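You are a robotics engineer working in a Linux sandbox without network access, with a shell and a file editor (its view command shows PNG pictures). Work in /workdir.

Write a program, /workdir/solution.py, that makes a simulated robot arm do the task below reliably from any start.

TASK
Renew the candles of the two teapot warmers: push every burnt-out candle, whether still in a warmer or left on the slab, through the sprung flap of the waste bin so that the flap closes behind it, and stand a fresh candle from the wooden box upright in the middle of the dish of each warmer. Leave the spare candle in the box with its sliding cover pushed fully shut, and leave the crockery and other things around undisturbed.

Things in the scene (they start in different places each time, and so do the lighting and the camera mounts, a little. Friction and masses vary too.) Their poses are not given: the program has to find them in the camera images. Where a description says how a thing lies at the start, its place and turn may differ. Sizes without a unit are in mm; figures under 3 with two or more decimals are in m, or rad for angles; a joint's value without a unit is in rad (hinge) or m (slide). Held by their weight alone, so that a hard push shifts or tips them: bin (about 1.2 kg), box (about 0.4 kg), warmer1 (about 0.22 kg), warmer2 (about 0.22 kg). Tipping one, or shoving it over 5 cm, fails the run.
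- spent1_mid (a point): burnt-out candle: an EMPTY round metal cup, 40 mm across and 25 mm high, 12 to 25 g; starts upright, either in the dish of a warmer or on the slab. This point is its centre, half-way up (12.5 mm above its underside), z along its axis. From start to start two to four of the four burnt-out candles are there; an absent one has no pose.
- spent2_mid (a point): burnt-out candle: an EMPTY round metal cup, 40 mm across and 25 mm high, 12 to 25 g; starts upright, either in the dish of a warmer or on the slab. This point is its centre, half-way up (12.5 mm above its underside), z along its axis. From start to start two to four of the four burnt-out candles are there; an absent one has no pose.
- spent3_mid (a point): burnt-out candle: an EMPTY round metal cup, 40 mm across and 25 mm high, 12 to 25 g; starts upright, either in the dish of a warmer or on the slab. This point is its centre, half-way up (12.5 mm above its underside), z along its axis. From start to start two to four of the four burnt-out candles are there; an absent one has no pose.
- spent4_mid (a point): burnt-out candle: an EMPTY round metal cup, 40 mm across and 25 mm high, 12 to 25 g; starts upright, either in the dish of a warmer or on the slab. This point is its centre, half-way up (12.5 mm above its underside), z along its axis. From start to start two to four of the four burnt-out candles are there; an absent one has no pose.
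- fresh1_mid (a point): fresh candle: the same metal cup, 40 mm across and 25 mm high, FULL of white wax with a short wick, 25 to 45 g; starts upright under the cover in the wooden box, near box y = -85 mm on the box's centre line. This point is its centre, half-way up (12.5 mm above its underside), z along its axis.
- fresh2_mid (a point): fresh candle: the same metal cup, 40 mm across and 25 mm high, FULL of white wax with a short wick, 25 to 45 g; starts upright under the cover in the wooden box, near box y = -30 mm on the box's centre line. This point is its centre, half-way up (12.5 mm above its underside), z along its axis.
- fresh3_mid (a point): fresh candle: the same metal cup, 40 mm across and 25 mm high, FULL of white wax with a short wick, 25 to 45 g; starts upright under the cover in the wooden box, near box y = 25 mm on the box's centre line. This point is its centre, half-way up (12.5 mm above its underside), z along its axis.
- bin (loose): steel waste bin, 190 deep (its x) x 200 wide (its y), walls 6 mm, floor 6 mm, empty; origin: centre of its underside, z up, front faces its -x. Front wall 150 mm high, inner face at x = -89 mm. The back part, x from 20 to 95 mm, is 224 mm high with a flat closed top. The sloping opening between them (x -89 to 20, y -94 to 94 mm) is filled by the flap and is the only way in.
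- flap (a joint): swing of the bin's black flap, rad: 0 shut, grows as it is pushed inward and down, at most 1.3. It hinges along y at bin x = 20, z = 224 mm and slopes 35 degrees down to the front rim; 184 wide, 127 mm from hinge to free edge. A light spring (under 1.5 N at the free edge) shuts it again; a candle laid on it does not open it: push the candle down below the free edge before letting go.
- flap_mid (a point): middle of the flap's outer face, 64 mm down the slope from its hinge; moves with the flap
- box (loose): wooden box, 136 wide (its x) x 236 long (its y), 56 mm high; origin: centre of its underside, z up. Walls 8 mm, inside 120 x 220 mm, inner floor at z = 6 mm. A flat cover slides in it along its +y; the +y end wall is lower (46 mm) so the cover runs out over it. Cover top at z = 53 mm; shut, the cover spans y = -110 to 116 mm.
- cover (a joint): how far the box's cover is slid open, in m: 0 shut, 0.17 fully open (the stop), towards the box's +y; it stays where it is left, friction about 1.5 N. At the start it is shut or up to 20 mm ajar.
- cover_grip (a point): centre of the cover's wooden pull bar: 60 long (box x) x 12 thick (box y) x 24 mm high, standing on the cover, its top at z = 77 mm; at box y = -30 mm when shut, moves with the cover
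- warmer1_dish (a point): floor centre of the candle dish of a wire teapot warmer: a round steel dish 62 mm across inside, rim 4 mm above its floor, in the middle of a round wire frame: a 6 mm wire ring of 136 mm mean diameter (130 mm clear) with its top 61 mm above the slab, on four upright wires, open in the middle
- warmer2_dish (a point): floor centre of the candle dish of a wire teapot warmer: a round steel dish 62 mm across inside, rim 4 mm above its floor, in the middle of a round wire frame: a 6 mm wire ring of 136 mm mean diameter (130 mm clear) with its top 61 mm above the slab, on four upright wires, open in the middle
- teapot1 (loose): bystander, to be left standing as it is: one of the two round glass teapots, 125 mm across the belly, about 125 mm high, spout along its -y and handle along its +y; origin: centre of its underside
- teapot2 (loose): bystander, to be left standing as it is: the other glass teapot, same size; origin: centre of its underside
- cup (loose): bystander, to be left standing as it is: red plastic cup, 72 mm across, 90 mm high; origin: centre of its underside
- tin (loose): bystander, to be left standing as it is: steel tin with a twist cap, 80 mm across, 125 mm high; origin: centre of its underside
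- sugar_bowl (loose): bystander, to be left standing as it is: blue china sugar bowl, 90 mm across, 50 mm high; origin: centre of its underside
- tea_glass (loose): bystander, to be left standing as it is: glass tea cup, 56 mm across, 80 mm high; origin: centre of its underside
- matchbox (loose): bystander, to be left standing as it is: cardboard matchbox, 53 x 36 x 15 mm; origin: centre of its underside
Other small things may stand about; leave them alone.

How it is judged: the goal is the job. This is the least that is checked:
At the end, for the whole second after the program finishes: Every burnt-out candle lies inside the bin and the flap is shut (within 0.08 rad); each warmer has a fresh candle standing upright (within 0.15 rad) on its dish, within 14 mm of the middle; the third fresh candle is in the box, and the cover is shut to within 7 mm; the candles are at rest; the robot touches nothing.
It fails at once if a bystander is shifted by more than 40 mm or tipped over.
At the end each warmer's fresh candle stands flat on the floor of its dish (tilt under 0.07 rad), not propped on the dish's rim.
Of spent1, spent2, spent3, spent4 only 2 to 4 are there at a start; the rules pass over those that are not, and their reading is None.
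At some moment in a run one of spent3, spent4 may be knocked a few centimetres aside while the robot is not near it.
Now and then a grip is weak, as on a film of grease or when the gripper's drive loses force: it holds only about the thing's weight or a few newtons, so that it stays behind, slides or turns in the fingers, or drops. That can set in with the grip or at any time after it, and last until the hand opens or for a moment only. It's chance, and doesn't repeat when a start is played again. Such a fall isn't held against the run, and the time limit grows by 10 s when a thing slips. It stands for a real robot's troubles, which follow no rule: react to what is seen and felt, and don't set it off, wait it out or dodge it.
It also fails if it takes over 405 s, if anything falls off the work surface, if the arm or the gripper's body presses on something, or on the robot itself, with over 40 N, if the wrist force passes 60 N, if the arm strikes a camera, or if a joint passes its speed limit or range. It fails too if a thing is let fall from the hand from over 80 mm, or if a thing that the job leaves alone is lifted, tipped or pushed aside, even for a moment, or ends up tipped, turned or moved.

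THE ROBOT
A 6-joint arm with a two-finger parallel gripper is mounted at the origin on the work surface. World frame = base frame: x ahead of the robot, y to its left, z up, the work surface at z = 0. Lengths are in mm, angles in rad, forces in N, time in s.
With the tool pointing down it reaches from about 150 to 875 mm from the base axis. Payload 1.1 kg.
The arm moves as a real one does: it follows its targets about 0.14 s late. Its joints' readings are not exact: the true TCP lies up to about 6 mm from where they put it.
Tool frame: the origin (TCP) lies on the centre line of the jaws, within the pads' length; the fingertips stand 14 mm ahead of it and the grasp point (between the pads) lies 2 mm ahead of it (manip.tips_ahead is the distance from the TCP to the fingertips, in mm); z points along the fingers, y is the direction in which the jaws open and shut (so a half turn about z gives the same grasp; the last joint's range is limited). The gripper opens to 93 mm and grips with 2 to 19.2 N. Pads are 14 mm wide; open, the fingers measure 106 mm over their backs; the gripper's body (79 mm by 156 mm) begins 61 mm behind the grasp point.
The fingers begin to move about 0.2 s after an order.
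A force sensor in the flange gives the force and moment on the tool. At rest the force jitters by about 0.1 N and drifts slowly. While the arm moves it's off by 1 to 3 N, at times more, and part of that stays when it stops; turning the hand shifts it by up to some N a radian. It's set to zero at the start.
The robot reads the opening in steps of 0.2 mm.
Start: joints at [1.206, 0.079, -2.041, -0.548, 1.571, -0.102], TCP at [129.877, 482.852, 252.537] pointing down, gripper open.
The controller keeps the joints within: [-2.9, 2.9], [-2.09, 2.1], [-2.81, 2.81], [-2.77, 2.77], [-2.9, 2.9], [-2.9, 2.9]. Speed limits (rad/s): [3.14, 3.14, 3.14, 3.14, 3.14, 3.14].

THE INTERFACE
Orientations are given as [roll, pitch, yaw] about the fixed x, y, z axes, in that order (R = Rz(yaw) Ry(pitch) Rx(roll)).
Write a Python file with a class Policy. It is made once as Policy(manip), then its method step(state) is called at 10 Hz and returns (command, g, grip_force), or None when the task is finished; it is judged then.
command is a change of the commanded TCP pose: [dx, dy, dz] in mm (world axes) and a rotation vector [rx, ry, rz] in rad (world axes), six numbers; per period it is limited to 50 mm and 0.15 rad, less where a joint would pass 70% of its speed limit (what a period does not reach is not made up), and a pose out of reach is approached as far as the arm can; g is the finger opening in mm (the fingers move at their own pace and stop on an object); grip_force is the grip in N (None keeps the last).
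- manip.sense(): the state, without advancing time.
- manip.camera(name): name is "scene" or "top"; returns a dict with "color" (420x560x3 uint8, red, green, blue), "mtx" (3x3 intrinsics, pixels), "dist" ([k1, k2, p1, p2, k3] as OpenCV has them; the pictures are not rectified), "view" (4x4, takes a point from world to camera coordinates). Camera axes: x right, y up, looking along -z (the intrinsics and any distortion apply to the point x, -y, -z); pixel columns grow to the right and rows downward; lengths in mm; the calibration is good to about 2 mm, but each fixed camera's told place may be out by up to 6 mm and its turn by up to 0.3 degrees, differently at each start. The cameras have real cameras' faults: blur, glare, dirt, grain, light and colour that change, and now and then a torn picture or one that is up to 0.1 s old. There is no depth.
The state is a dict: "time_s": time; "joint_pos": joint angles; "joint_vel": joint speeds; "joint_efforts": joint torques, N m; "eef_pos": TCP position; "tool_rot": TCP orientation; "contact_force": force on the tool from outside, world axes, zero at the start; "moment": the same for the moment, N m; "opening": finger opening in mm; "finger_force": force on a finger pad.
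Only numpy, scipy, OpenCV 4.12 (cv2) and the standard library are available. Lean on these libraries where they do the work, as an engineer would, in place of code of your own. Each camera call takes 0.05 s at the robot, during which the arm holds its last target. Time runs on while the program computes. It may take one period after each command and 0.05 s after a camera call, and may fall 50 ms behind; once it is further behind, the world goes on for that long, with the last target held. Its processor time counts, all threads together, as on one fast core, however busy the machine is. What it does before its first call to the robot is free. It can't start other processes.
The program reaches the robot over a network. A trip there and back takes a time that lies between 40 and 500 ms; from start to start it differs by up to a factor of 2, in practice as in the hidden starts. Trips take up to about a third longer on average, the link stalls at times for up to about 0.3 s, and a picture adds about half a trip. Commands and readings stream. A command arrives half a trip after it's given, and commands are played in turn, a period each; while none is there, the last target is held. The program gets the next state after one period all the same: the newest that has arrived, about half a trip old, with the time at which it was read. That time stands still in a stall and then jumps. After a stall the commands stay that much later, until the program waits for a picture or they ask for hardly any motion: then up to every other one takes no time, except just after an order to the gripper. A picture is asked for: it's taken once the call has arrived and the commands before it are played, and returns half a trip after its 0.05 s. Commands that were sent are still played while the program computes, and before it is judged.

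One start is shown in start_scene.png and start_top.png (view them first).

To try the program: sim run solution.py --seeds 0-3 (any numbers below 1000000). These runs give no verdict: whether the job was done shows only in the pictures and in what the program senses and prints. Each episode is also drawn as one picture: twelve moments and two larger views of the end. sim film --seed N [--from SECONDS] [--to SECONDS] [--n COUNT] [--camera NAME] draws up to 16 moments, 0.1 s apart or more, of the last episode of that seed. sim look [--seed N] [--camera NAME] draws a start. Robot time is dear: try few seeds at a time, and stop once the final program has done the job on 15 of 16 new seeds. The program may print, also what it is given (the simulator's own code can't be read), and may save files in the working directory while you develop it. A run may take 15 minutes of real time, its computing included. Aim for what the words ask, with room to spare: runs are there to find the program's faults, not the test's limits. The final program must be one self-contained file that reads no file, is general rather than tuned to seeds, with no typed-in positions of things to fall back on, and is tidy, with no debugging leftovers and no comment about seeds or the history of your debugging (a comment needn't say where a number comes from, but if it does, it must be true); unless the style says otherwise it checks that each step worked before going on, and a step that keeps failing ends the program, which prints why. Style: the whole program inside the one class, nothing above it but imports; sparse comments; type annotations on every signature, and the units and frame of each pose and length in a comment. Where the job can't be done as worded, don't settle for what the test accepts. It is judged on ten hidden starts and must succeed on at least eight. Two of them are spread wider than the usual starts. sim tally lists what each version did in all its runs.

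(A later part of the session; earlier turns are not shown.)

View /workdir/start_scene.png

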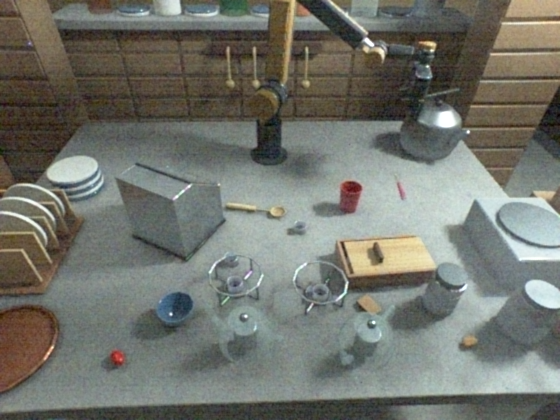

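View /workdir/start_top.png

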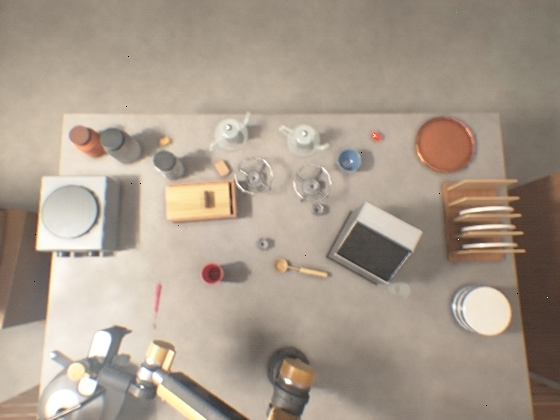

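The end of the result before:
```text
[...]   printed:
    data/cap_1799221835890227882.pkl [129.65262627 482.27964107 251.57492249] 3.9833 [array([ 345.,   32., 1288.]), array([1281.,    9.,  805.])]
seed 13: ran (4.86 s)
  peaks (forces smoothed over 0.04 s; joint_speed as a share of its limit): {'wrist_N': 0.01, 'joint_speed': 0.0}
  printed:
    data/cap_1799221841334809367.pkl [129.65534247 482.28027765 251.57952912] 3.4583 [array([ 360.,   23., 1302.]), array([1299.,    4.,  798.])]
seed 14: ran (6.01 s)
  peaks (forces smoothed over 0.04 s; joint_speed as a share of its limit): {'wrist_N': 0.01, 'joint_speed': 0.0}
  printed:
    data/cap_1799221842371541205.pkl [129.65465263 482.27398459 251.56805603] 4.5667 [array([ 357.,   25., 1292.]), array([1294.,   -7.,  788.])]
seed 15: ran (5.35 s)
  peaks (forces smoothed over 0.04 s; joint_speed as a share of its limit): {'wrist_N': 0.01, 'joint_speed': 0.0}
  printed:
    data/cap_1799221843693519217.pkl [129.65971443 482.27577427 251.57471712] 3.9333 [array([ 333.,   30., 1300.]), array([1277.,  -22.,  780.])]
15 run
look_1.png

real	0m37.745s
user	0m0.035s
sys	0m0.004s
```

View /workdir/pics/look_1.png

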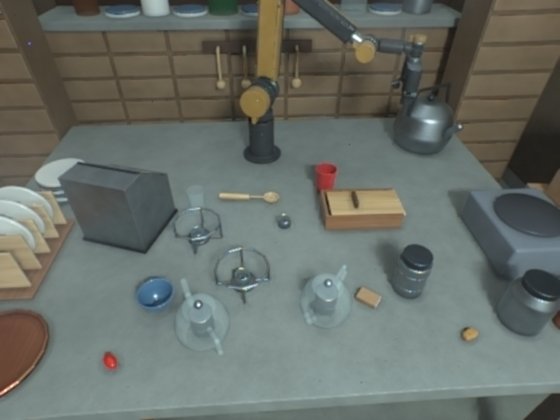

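```bash
cd /workdir; python3 - <<'E'
import re,os
t=open('cap.log').read()
for s,f in re.findall(r'seed (\d+):.*?(data/cap_\d+.pkl)',t,re.S): os.rename(f,f'data/s{s}.pkl')
E
cat > dev/util.py <<'E'
import numpy as np, cv2, pickle
def load(s):
    d=pickle.load(open(f'/workdir/data/s{s}.pkl','rb'))
    out={}
    for n in ('top','scene'):
        c=dict(d[n][0]); c['color']=np.median([x['color'] for x in d[n]],0).astype(np.float32); c['raw']=[x['color'] for x in d[n]]; out[n]=c
    return out
def proj(c,P):
    P=np.asarray(P,float); q=P@c['view'][:3,:3].T+c['view'][:3,3]
    x=q[...,0]/-q[...,2]; y=q[...,1]/q[...,2]
    r=x*x+y*y; k=c['dist']; f=1+k[0]*r+k[1]*r*r+k[4]*r**3
    return np.stack([c['mtx'][0,0]*x*f+c['mtx'][0,2],c['mtx'][1,1]*y*f+c['mtx'][1,2]],-1)
def ortho(c,z=0,x=(150,850),y=(-550,550),res=1.0):
    X,Y=np.meshgrid(np.arange(x[1],x[0],-res),np.arange(y[1],y[0],-res),indexing='ij')
    uv=proj(c,np.stack([X,Y,X*0+z],-1)).astype(np.float32)
    return cv2.remap(c['color'],uv[...,0],uv[...,1],cv2.INTER_CUBIC)
def save(n,im): cv2.imwrite('/workdir/pics/'+n+'.png',np.clip(im,0,255).astype(np.uint8)[...,::-1])
def grid(ims,w):
    ims=list(ims)
    while len(ims)%w: ims.append(ims[0]*0)
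    return np.vstack([np.hstack(ims[i:i+w]) for i in range(0,len(ims),w)])
E
cd dev; python3 - <<'E'
from util import *
for k in range(2):
    save(f'o{k}',grid([ortho(load(s)['top'],res=1.25) for s in range(8*k,8*k+8)],2))
d=load(0)
save('big',np.vstack([cv2.resize(d['top']['color'][90:320,130:450],None,fx=4,fy=4,interpolation=cv2.INTER_CUBIC),cv2.resize(d['scene']['color'][150:380,130:450],None,fx=4,fy=4,interpolation=cv2.INTER_CUBIC)]))
for s in range(16):
    d=load(s); print(s,d['top']['mtx'][[0,0,1],[0,2,2]],d['top']['dist'][:2],d['scene']['mtx'][[0,0,1],[0,2,2]],d['scene']['dist'][:2],[np.std(d[n]['raw'],0).mean().round(1) for n in d])
E
```

View /workdir/pics/o0.png

View /workdir/pics/o1.png

View /workdir/pics/big.png

```text
0 [349.2125 282.475  219.125 ] [0.0277 0.    ] [370.055 279.5   209.5  ] [-0.05  0.06] [np.float64(0.3), np.float64(7.7)]
1 [349.2125 282.475  219.125 ] [0.0277 0.    ] [370.055 279.5   209.5  ] [-0.05  0.06] [np.float64(0.6), np.float64(3.3)]
2 [349.2125 282.475  219.125 ] [0.0277 0.    ] [370.055 279.5   209.5  ] [-0.05  0.06] [np.float64(6.7), np.float64(2.1)]
3 [349.2125 282.475  219.125 ] [0.0277 0.    ] [370.055 279.5   209.5  ] [-0.05  0.06] [np.float64(1.7), np.float64(2.4)]
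4 [349.2125 282.475  219.125 ] [0.0277 0.    ] [370.055 279.5   209.5  ] [-0.05  0.06] [np.float64(3.8), np.float64(5.6)]
5 [349.2125 282.475  219.125 ] [0.0277 0.    ] [370.055 279.5   209.5  ] [-0.05  0.06] [np.float64(0.3), np.float64(3.0)]
6 [349.2125 282.475  219.125 ] [0.0277 0.    ] [370.055 279.5   209.5  ] [-0.05  0.06] [np.float64(10.1), np.float64(2.0)]
7 [349.2125 282.475  219.125 ] [0.0277 0.    ] [370.055 279.5   209.5  ] [-0.05  0.06] [np.float64(0.7), np.float64(0.9)]
8 [349.2125 282.475  219.125 ] [0.0277 0.    ] [370.055 279.5   209.5  ] [-0.05  0.06] [np.float64(4.6), np.float64(2.3)]
9 [349.2125 282.475  219.125 ] [0.0277 0.    ] [370.055 279.5   209.5  ] [-0.05  0.06] [np.float64(8.2), np.float64(1.1)]
10 [349.2125 282.475  219.125 ] [0.0277 0.    ] [370.055 279.5   209.5  ] [-0.05  0.06] [np.float64(1.8), np.float64(3.1)]
11 [349.2125 282.475  219.125 ] [0.0277 0.    ] [370.055 279.5   209.5  ] [-0.05  0.06] [np.float64(12.0), np.float64(1.9)]
12 [349.2125 282.475  219.125 ] [0.0277 0.    ] [370.055 279.5   209.5  ] [-0.05  0.06] [np.float64(1.9), np.float64(2.0)]
13 [349.2125 282.475  219.125 ] [0.0277 0.    ] [370.055 279.5   209.5  ] [-0.05  0.06] [np.float64(7.1), np.float64(2.1)]
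14 [349.2125 282.475  219.125 ] [0.0277 0.    ] [370.055 279.5   209.5  ] [-0.05  0.06] [np.float64(12.5), np.float64(12.1)]
15 [349.2125 282.475  219.125 ] [0.0277 0.    ] [370.055 279.5   209.5  ] [-0.05  0.06] [np.float64(1.4), np.float64(1.8)]
```

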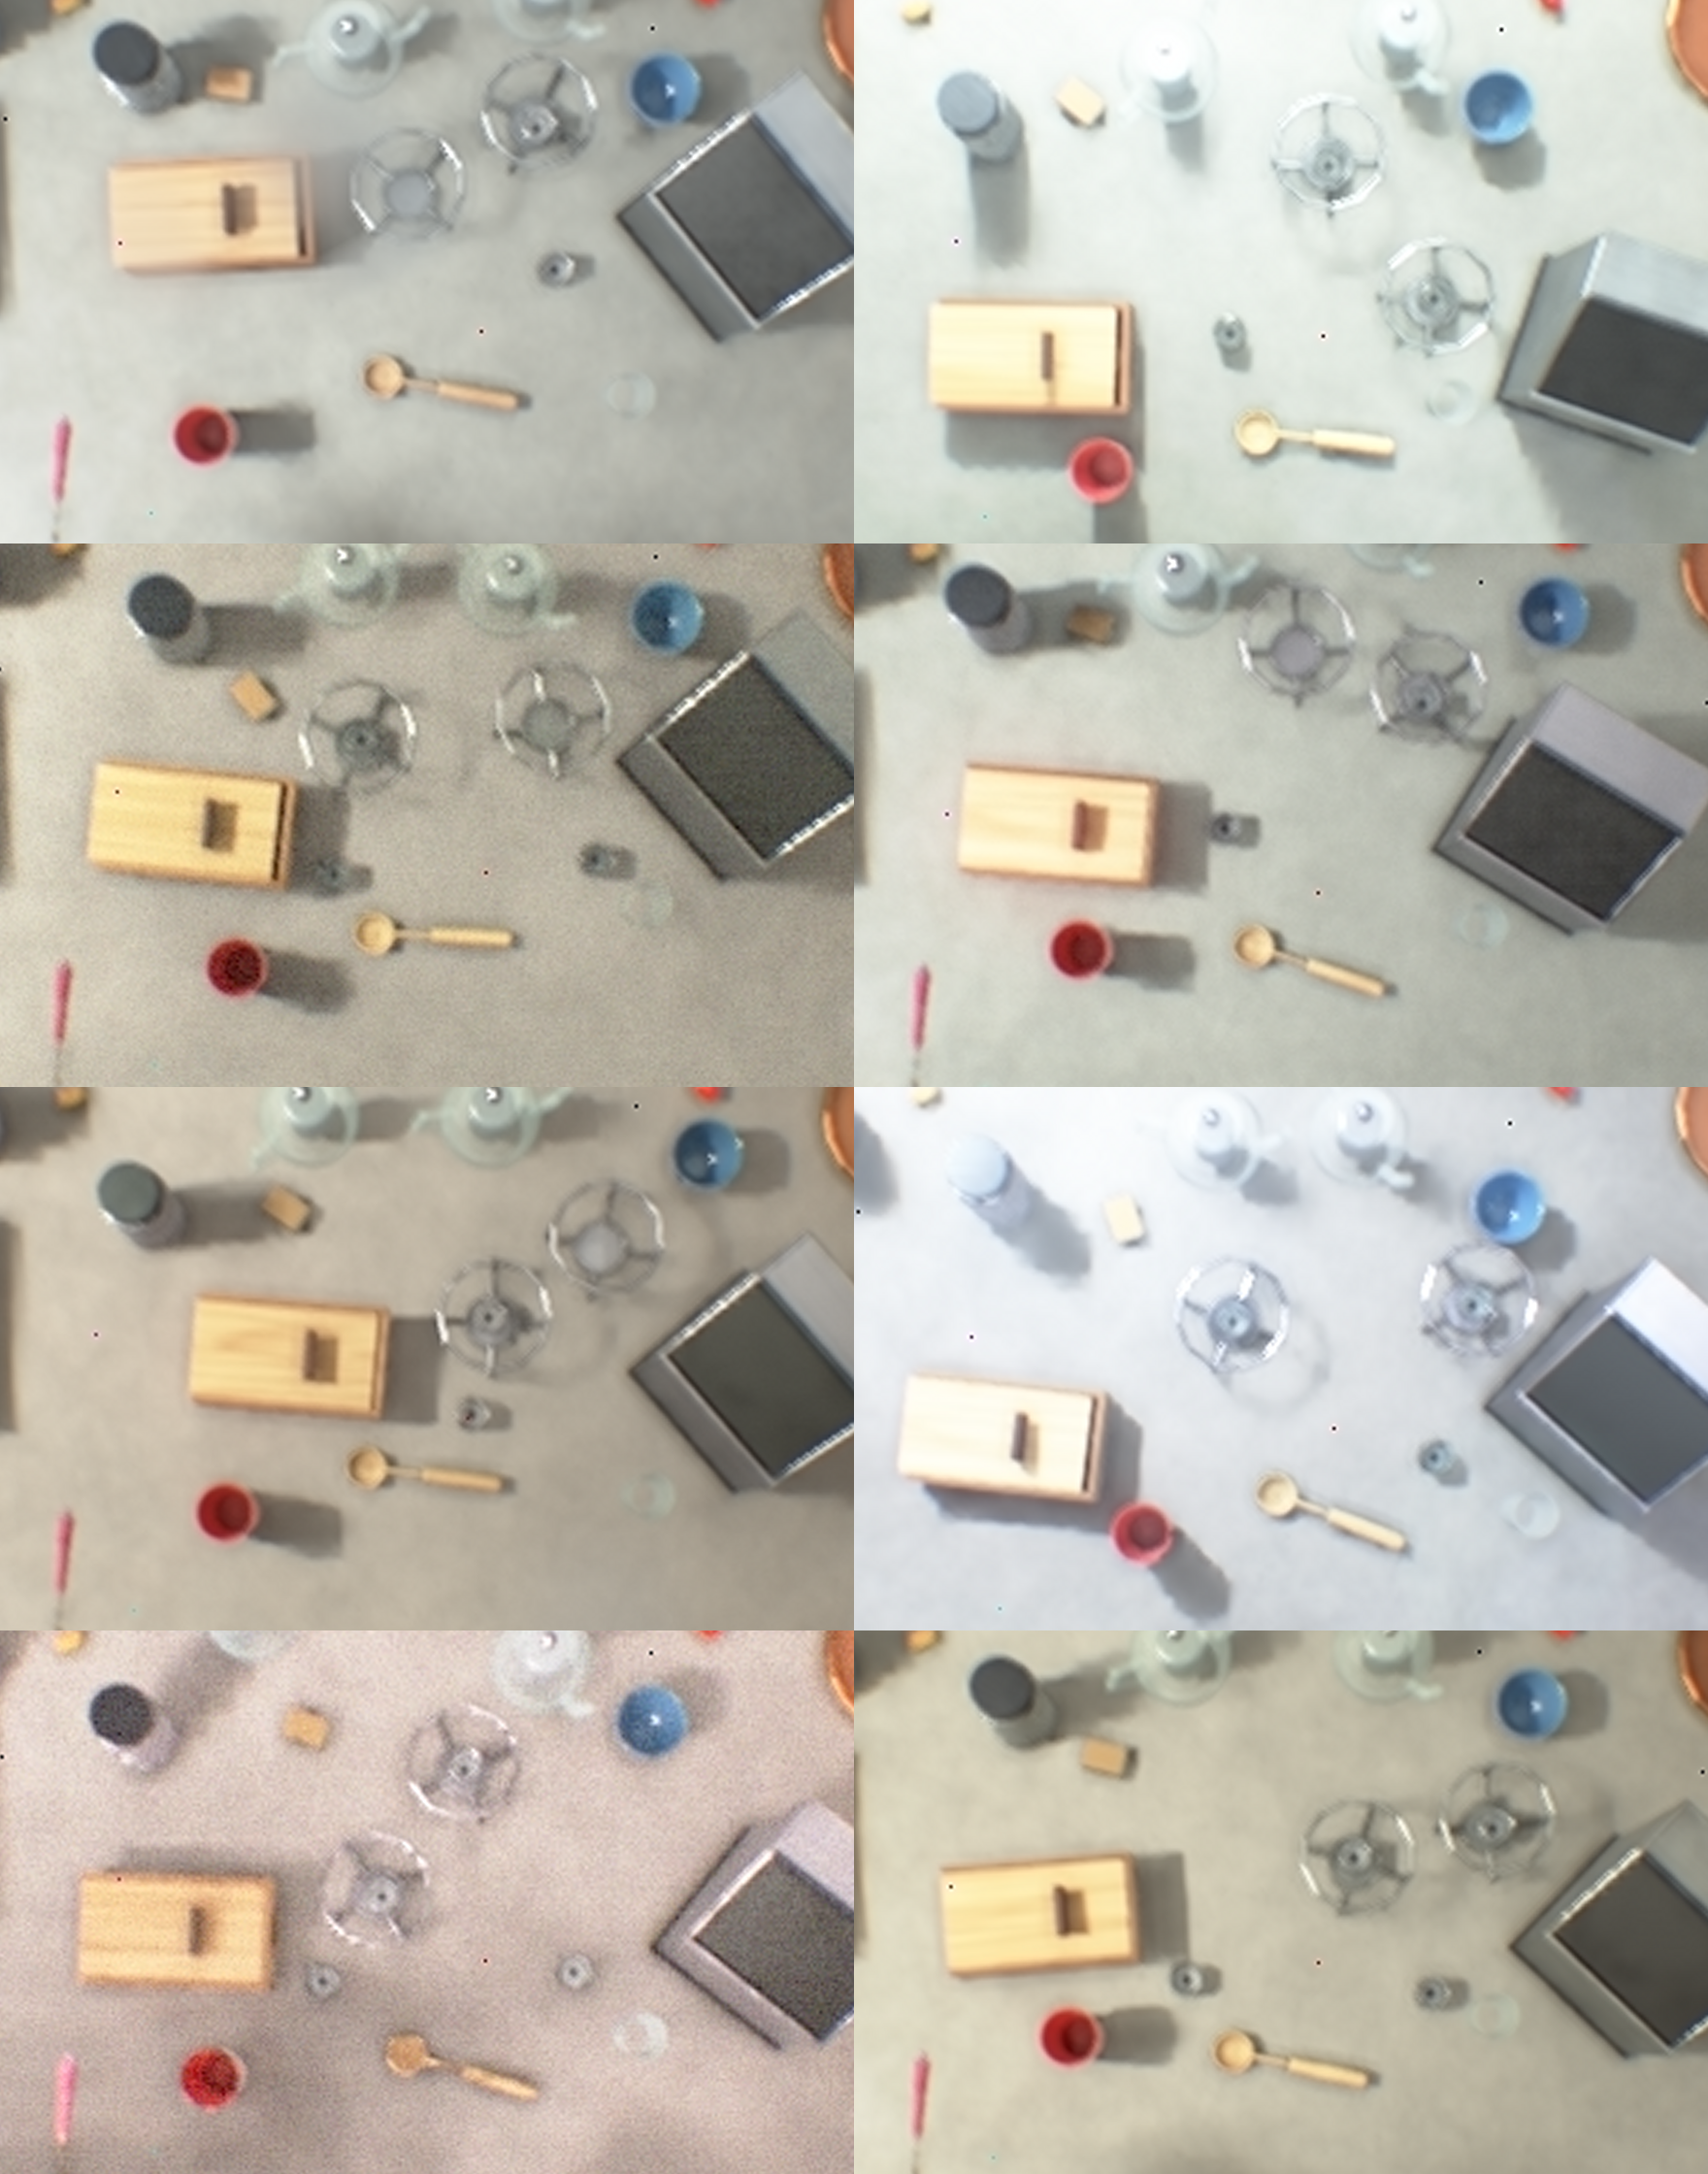

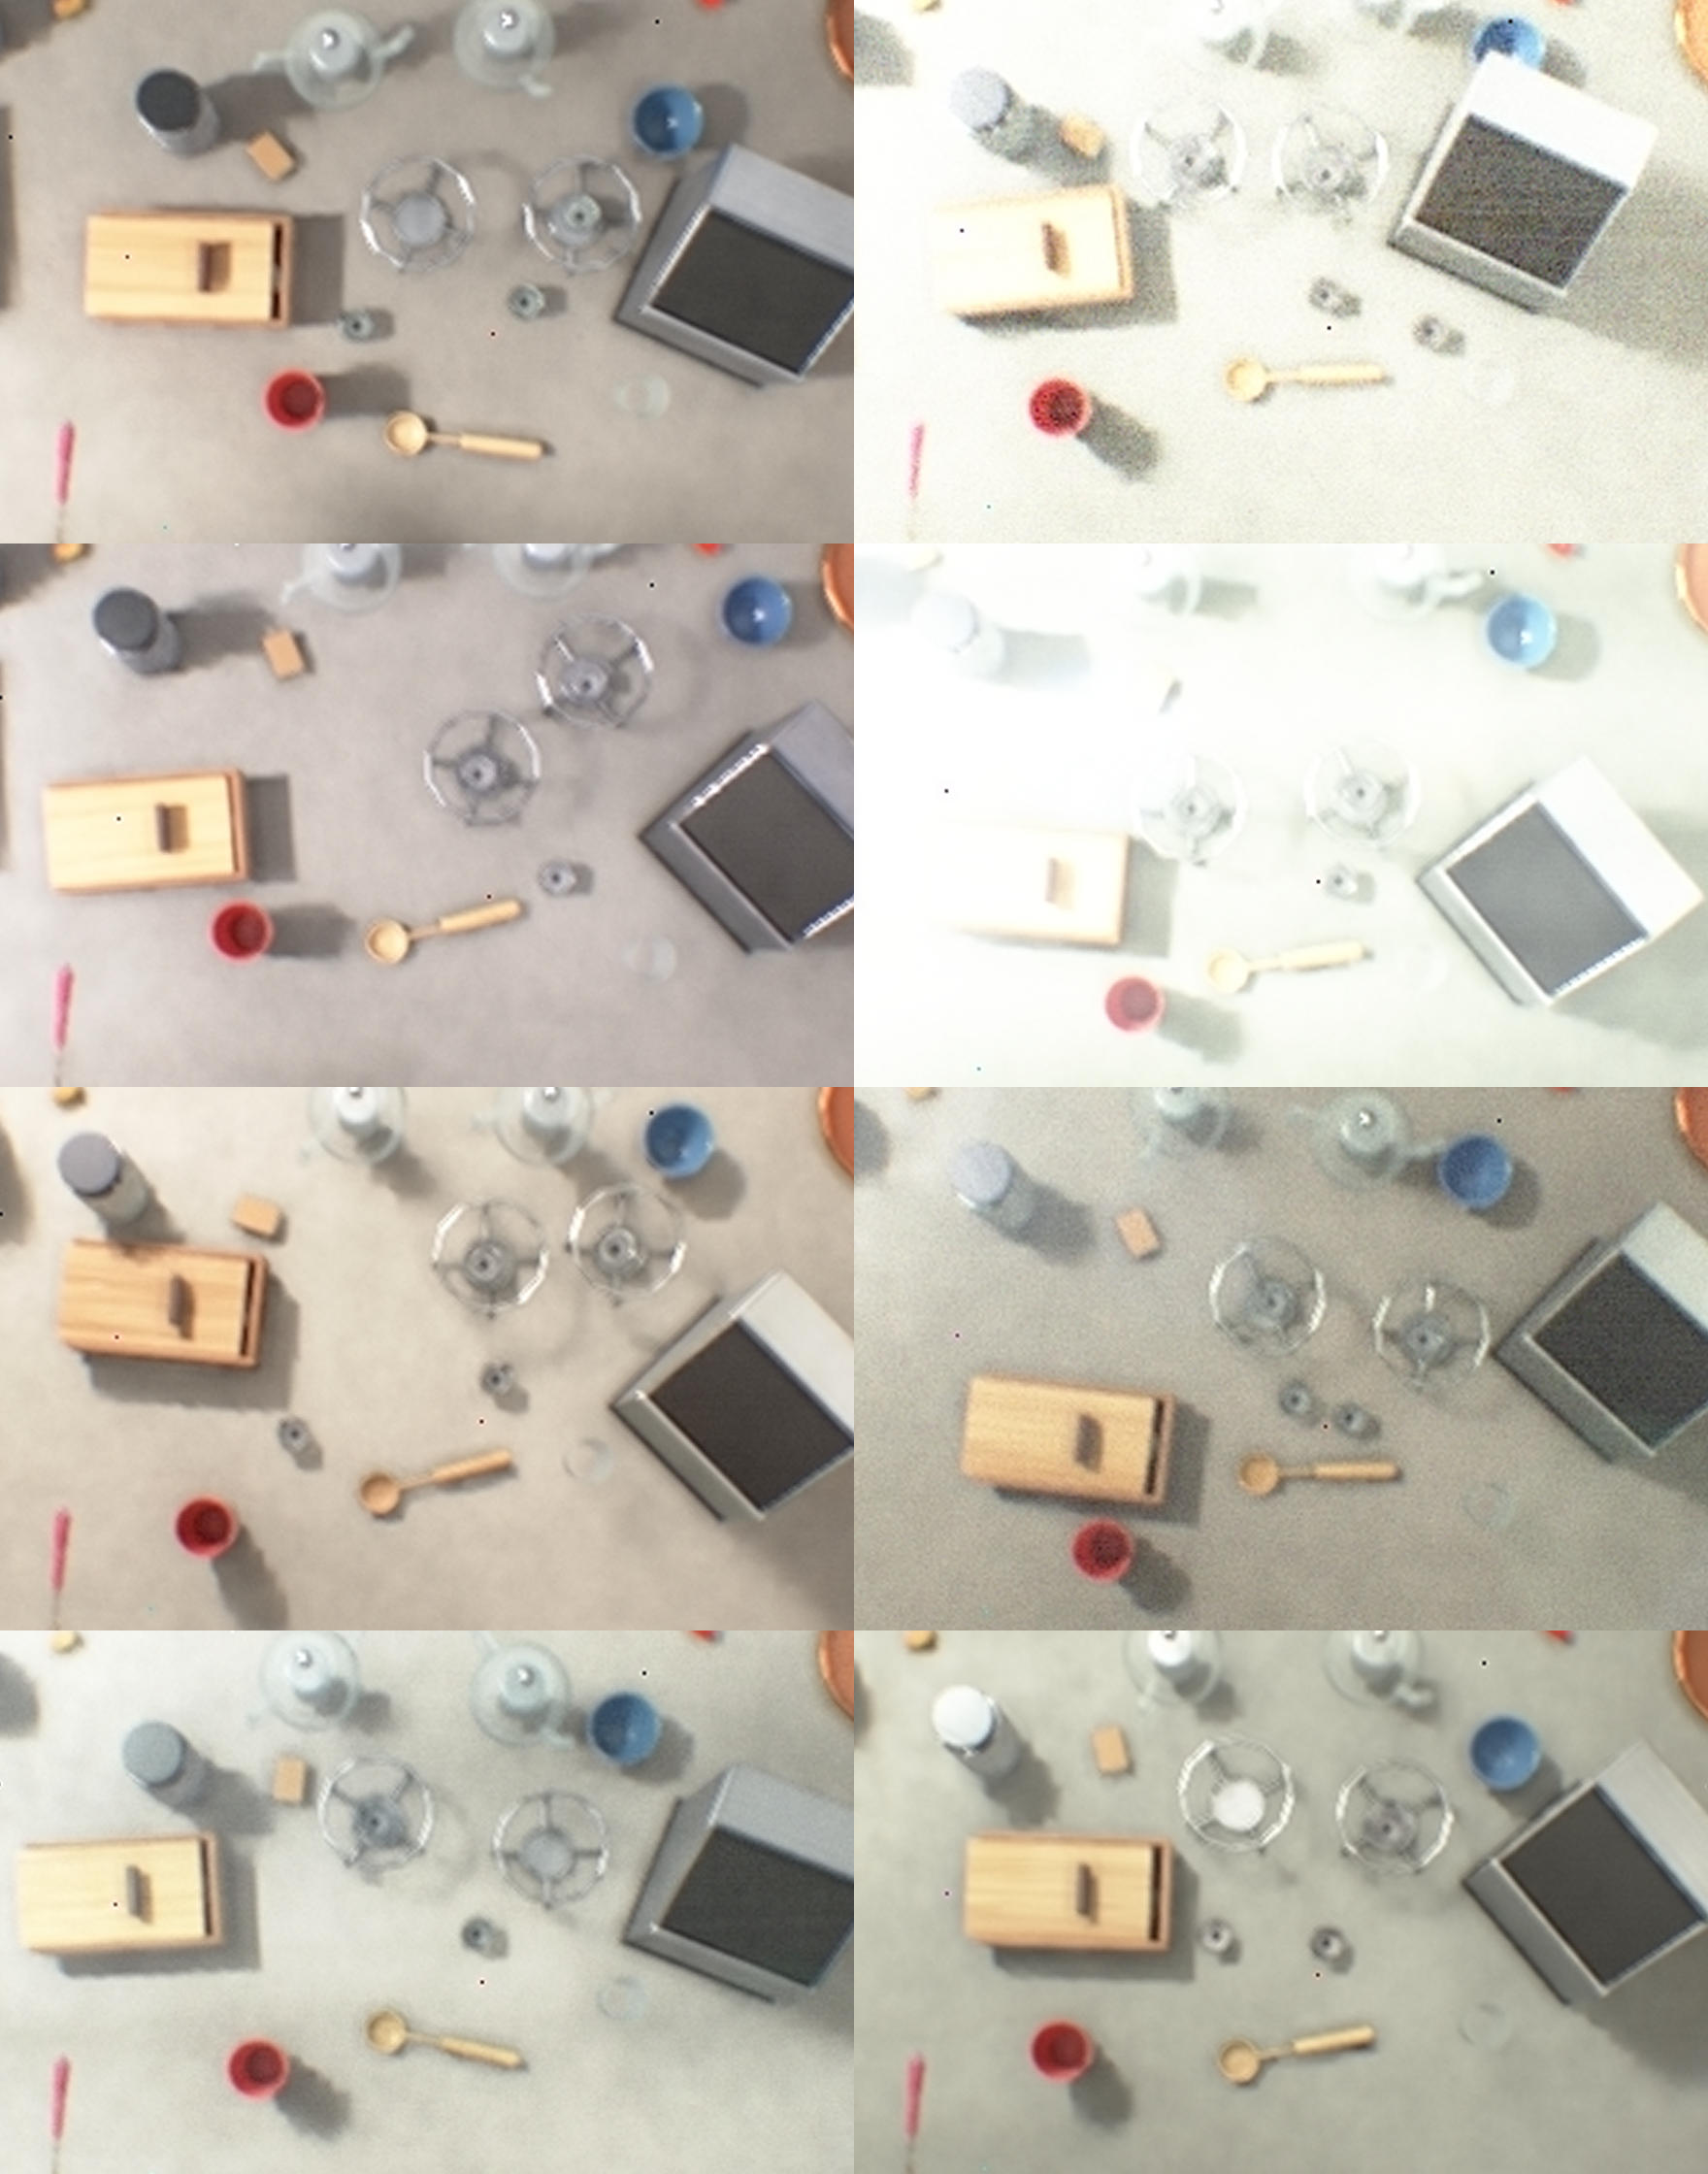

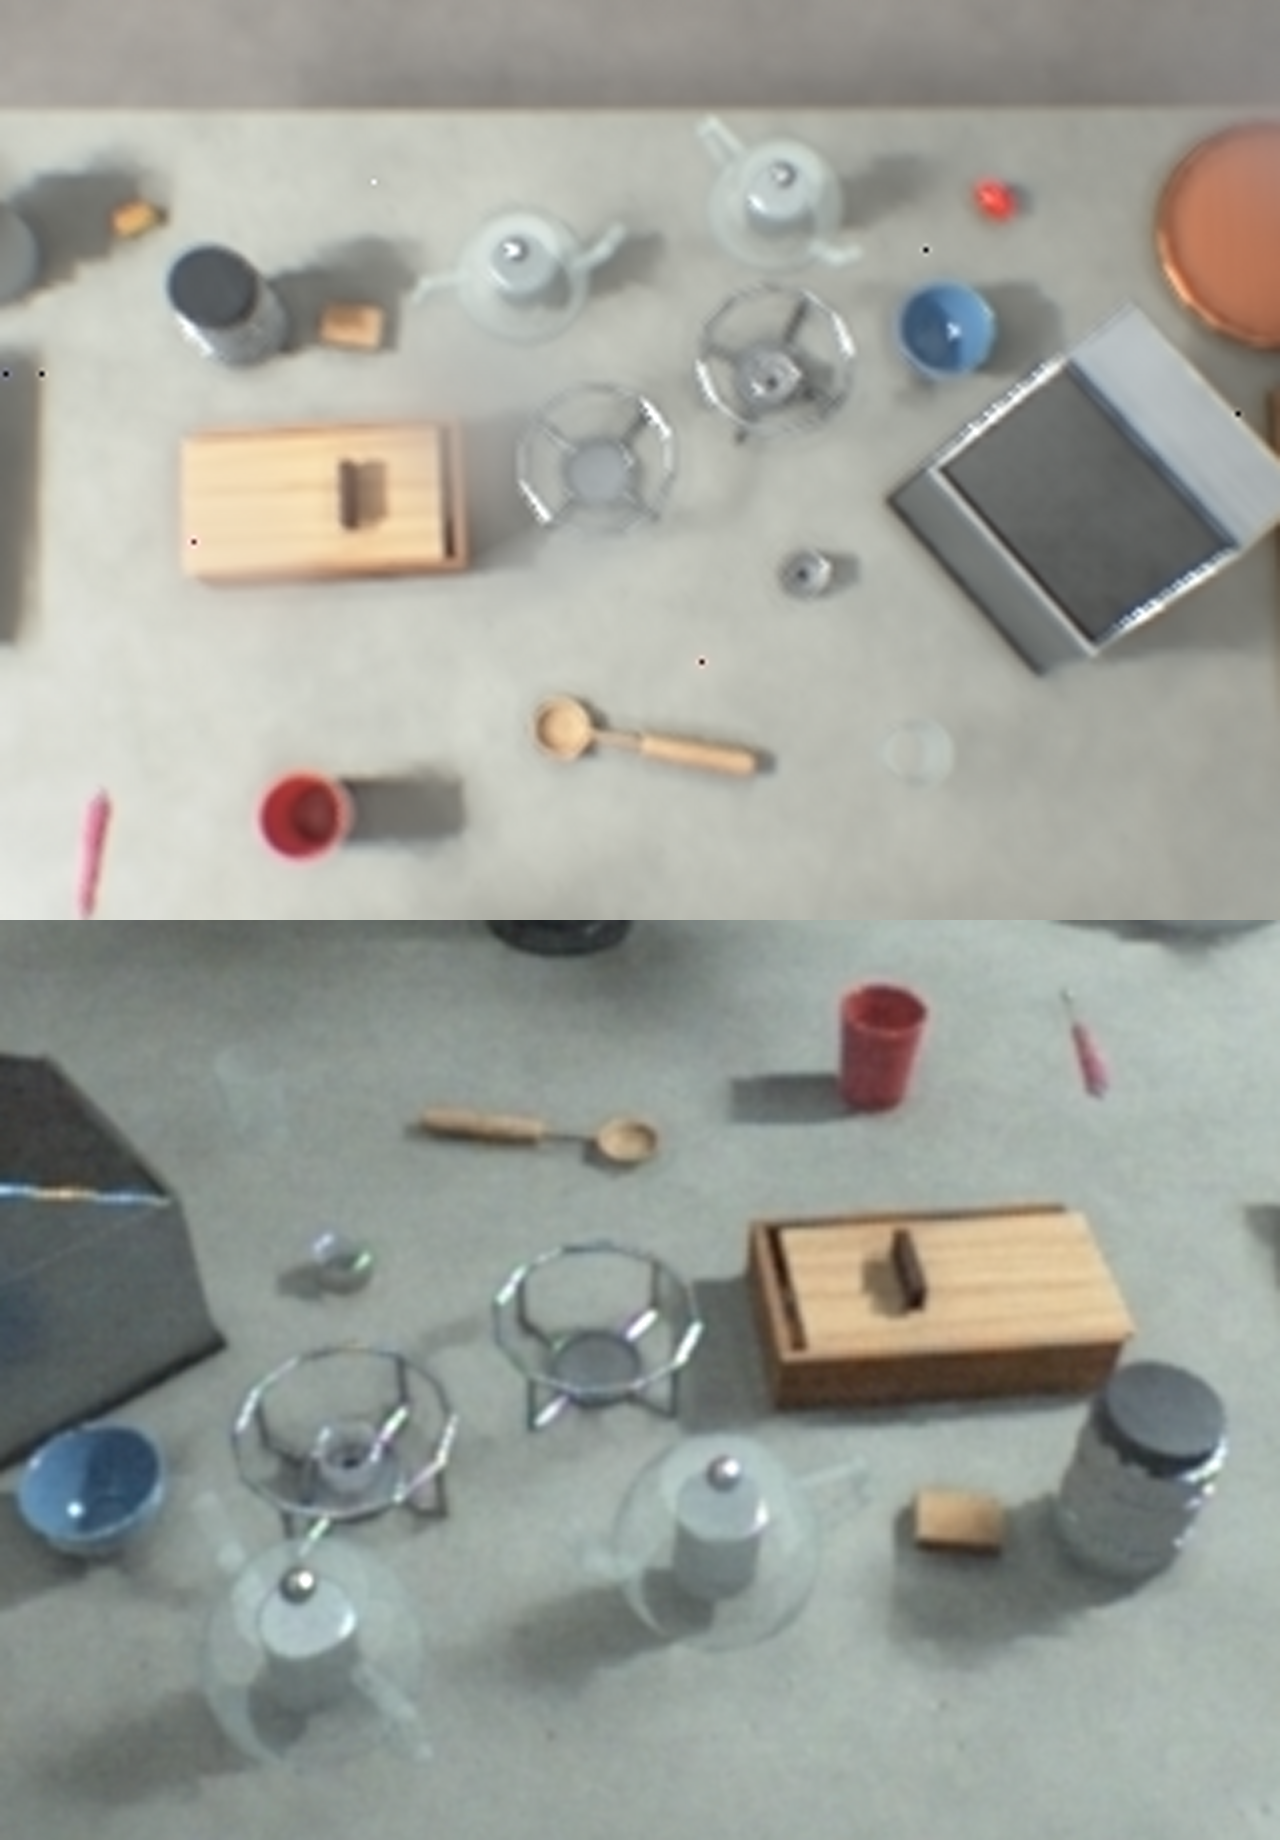

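```bash
cd /workdir/dev; python3 - <<'E'
from util import *
for k in range(2):
    save(f'o{k}',grid([cv2.resize(load(s)['scene']['color'][130:370,60:480],None,fx=2,fy=2,interpolation=cv2.INTER_CUBIC) for s in range(8*k,8*k+8)],2))
E
```

View /workdir/pics/o0.png

View /workdir/pics/o1.png

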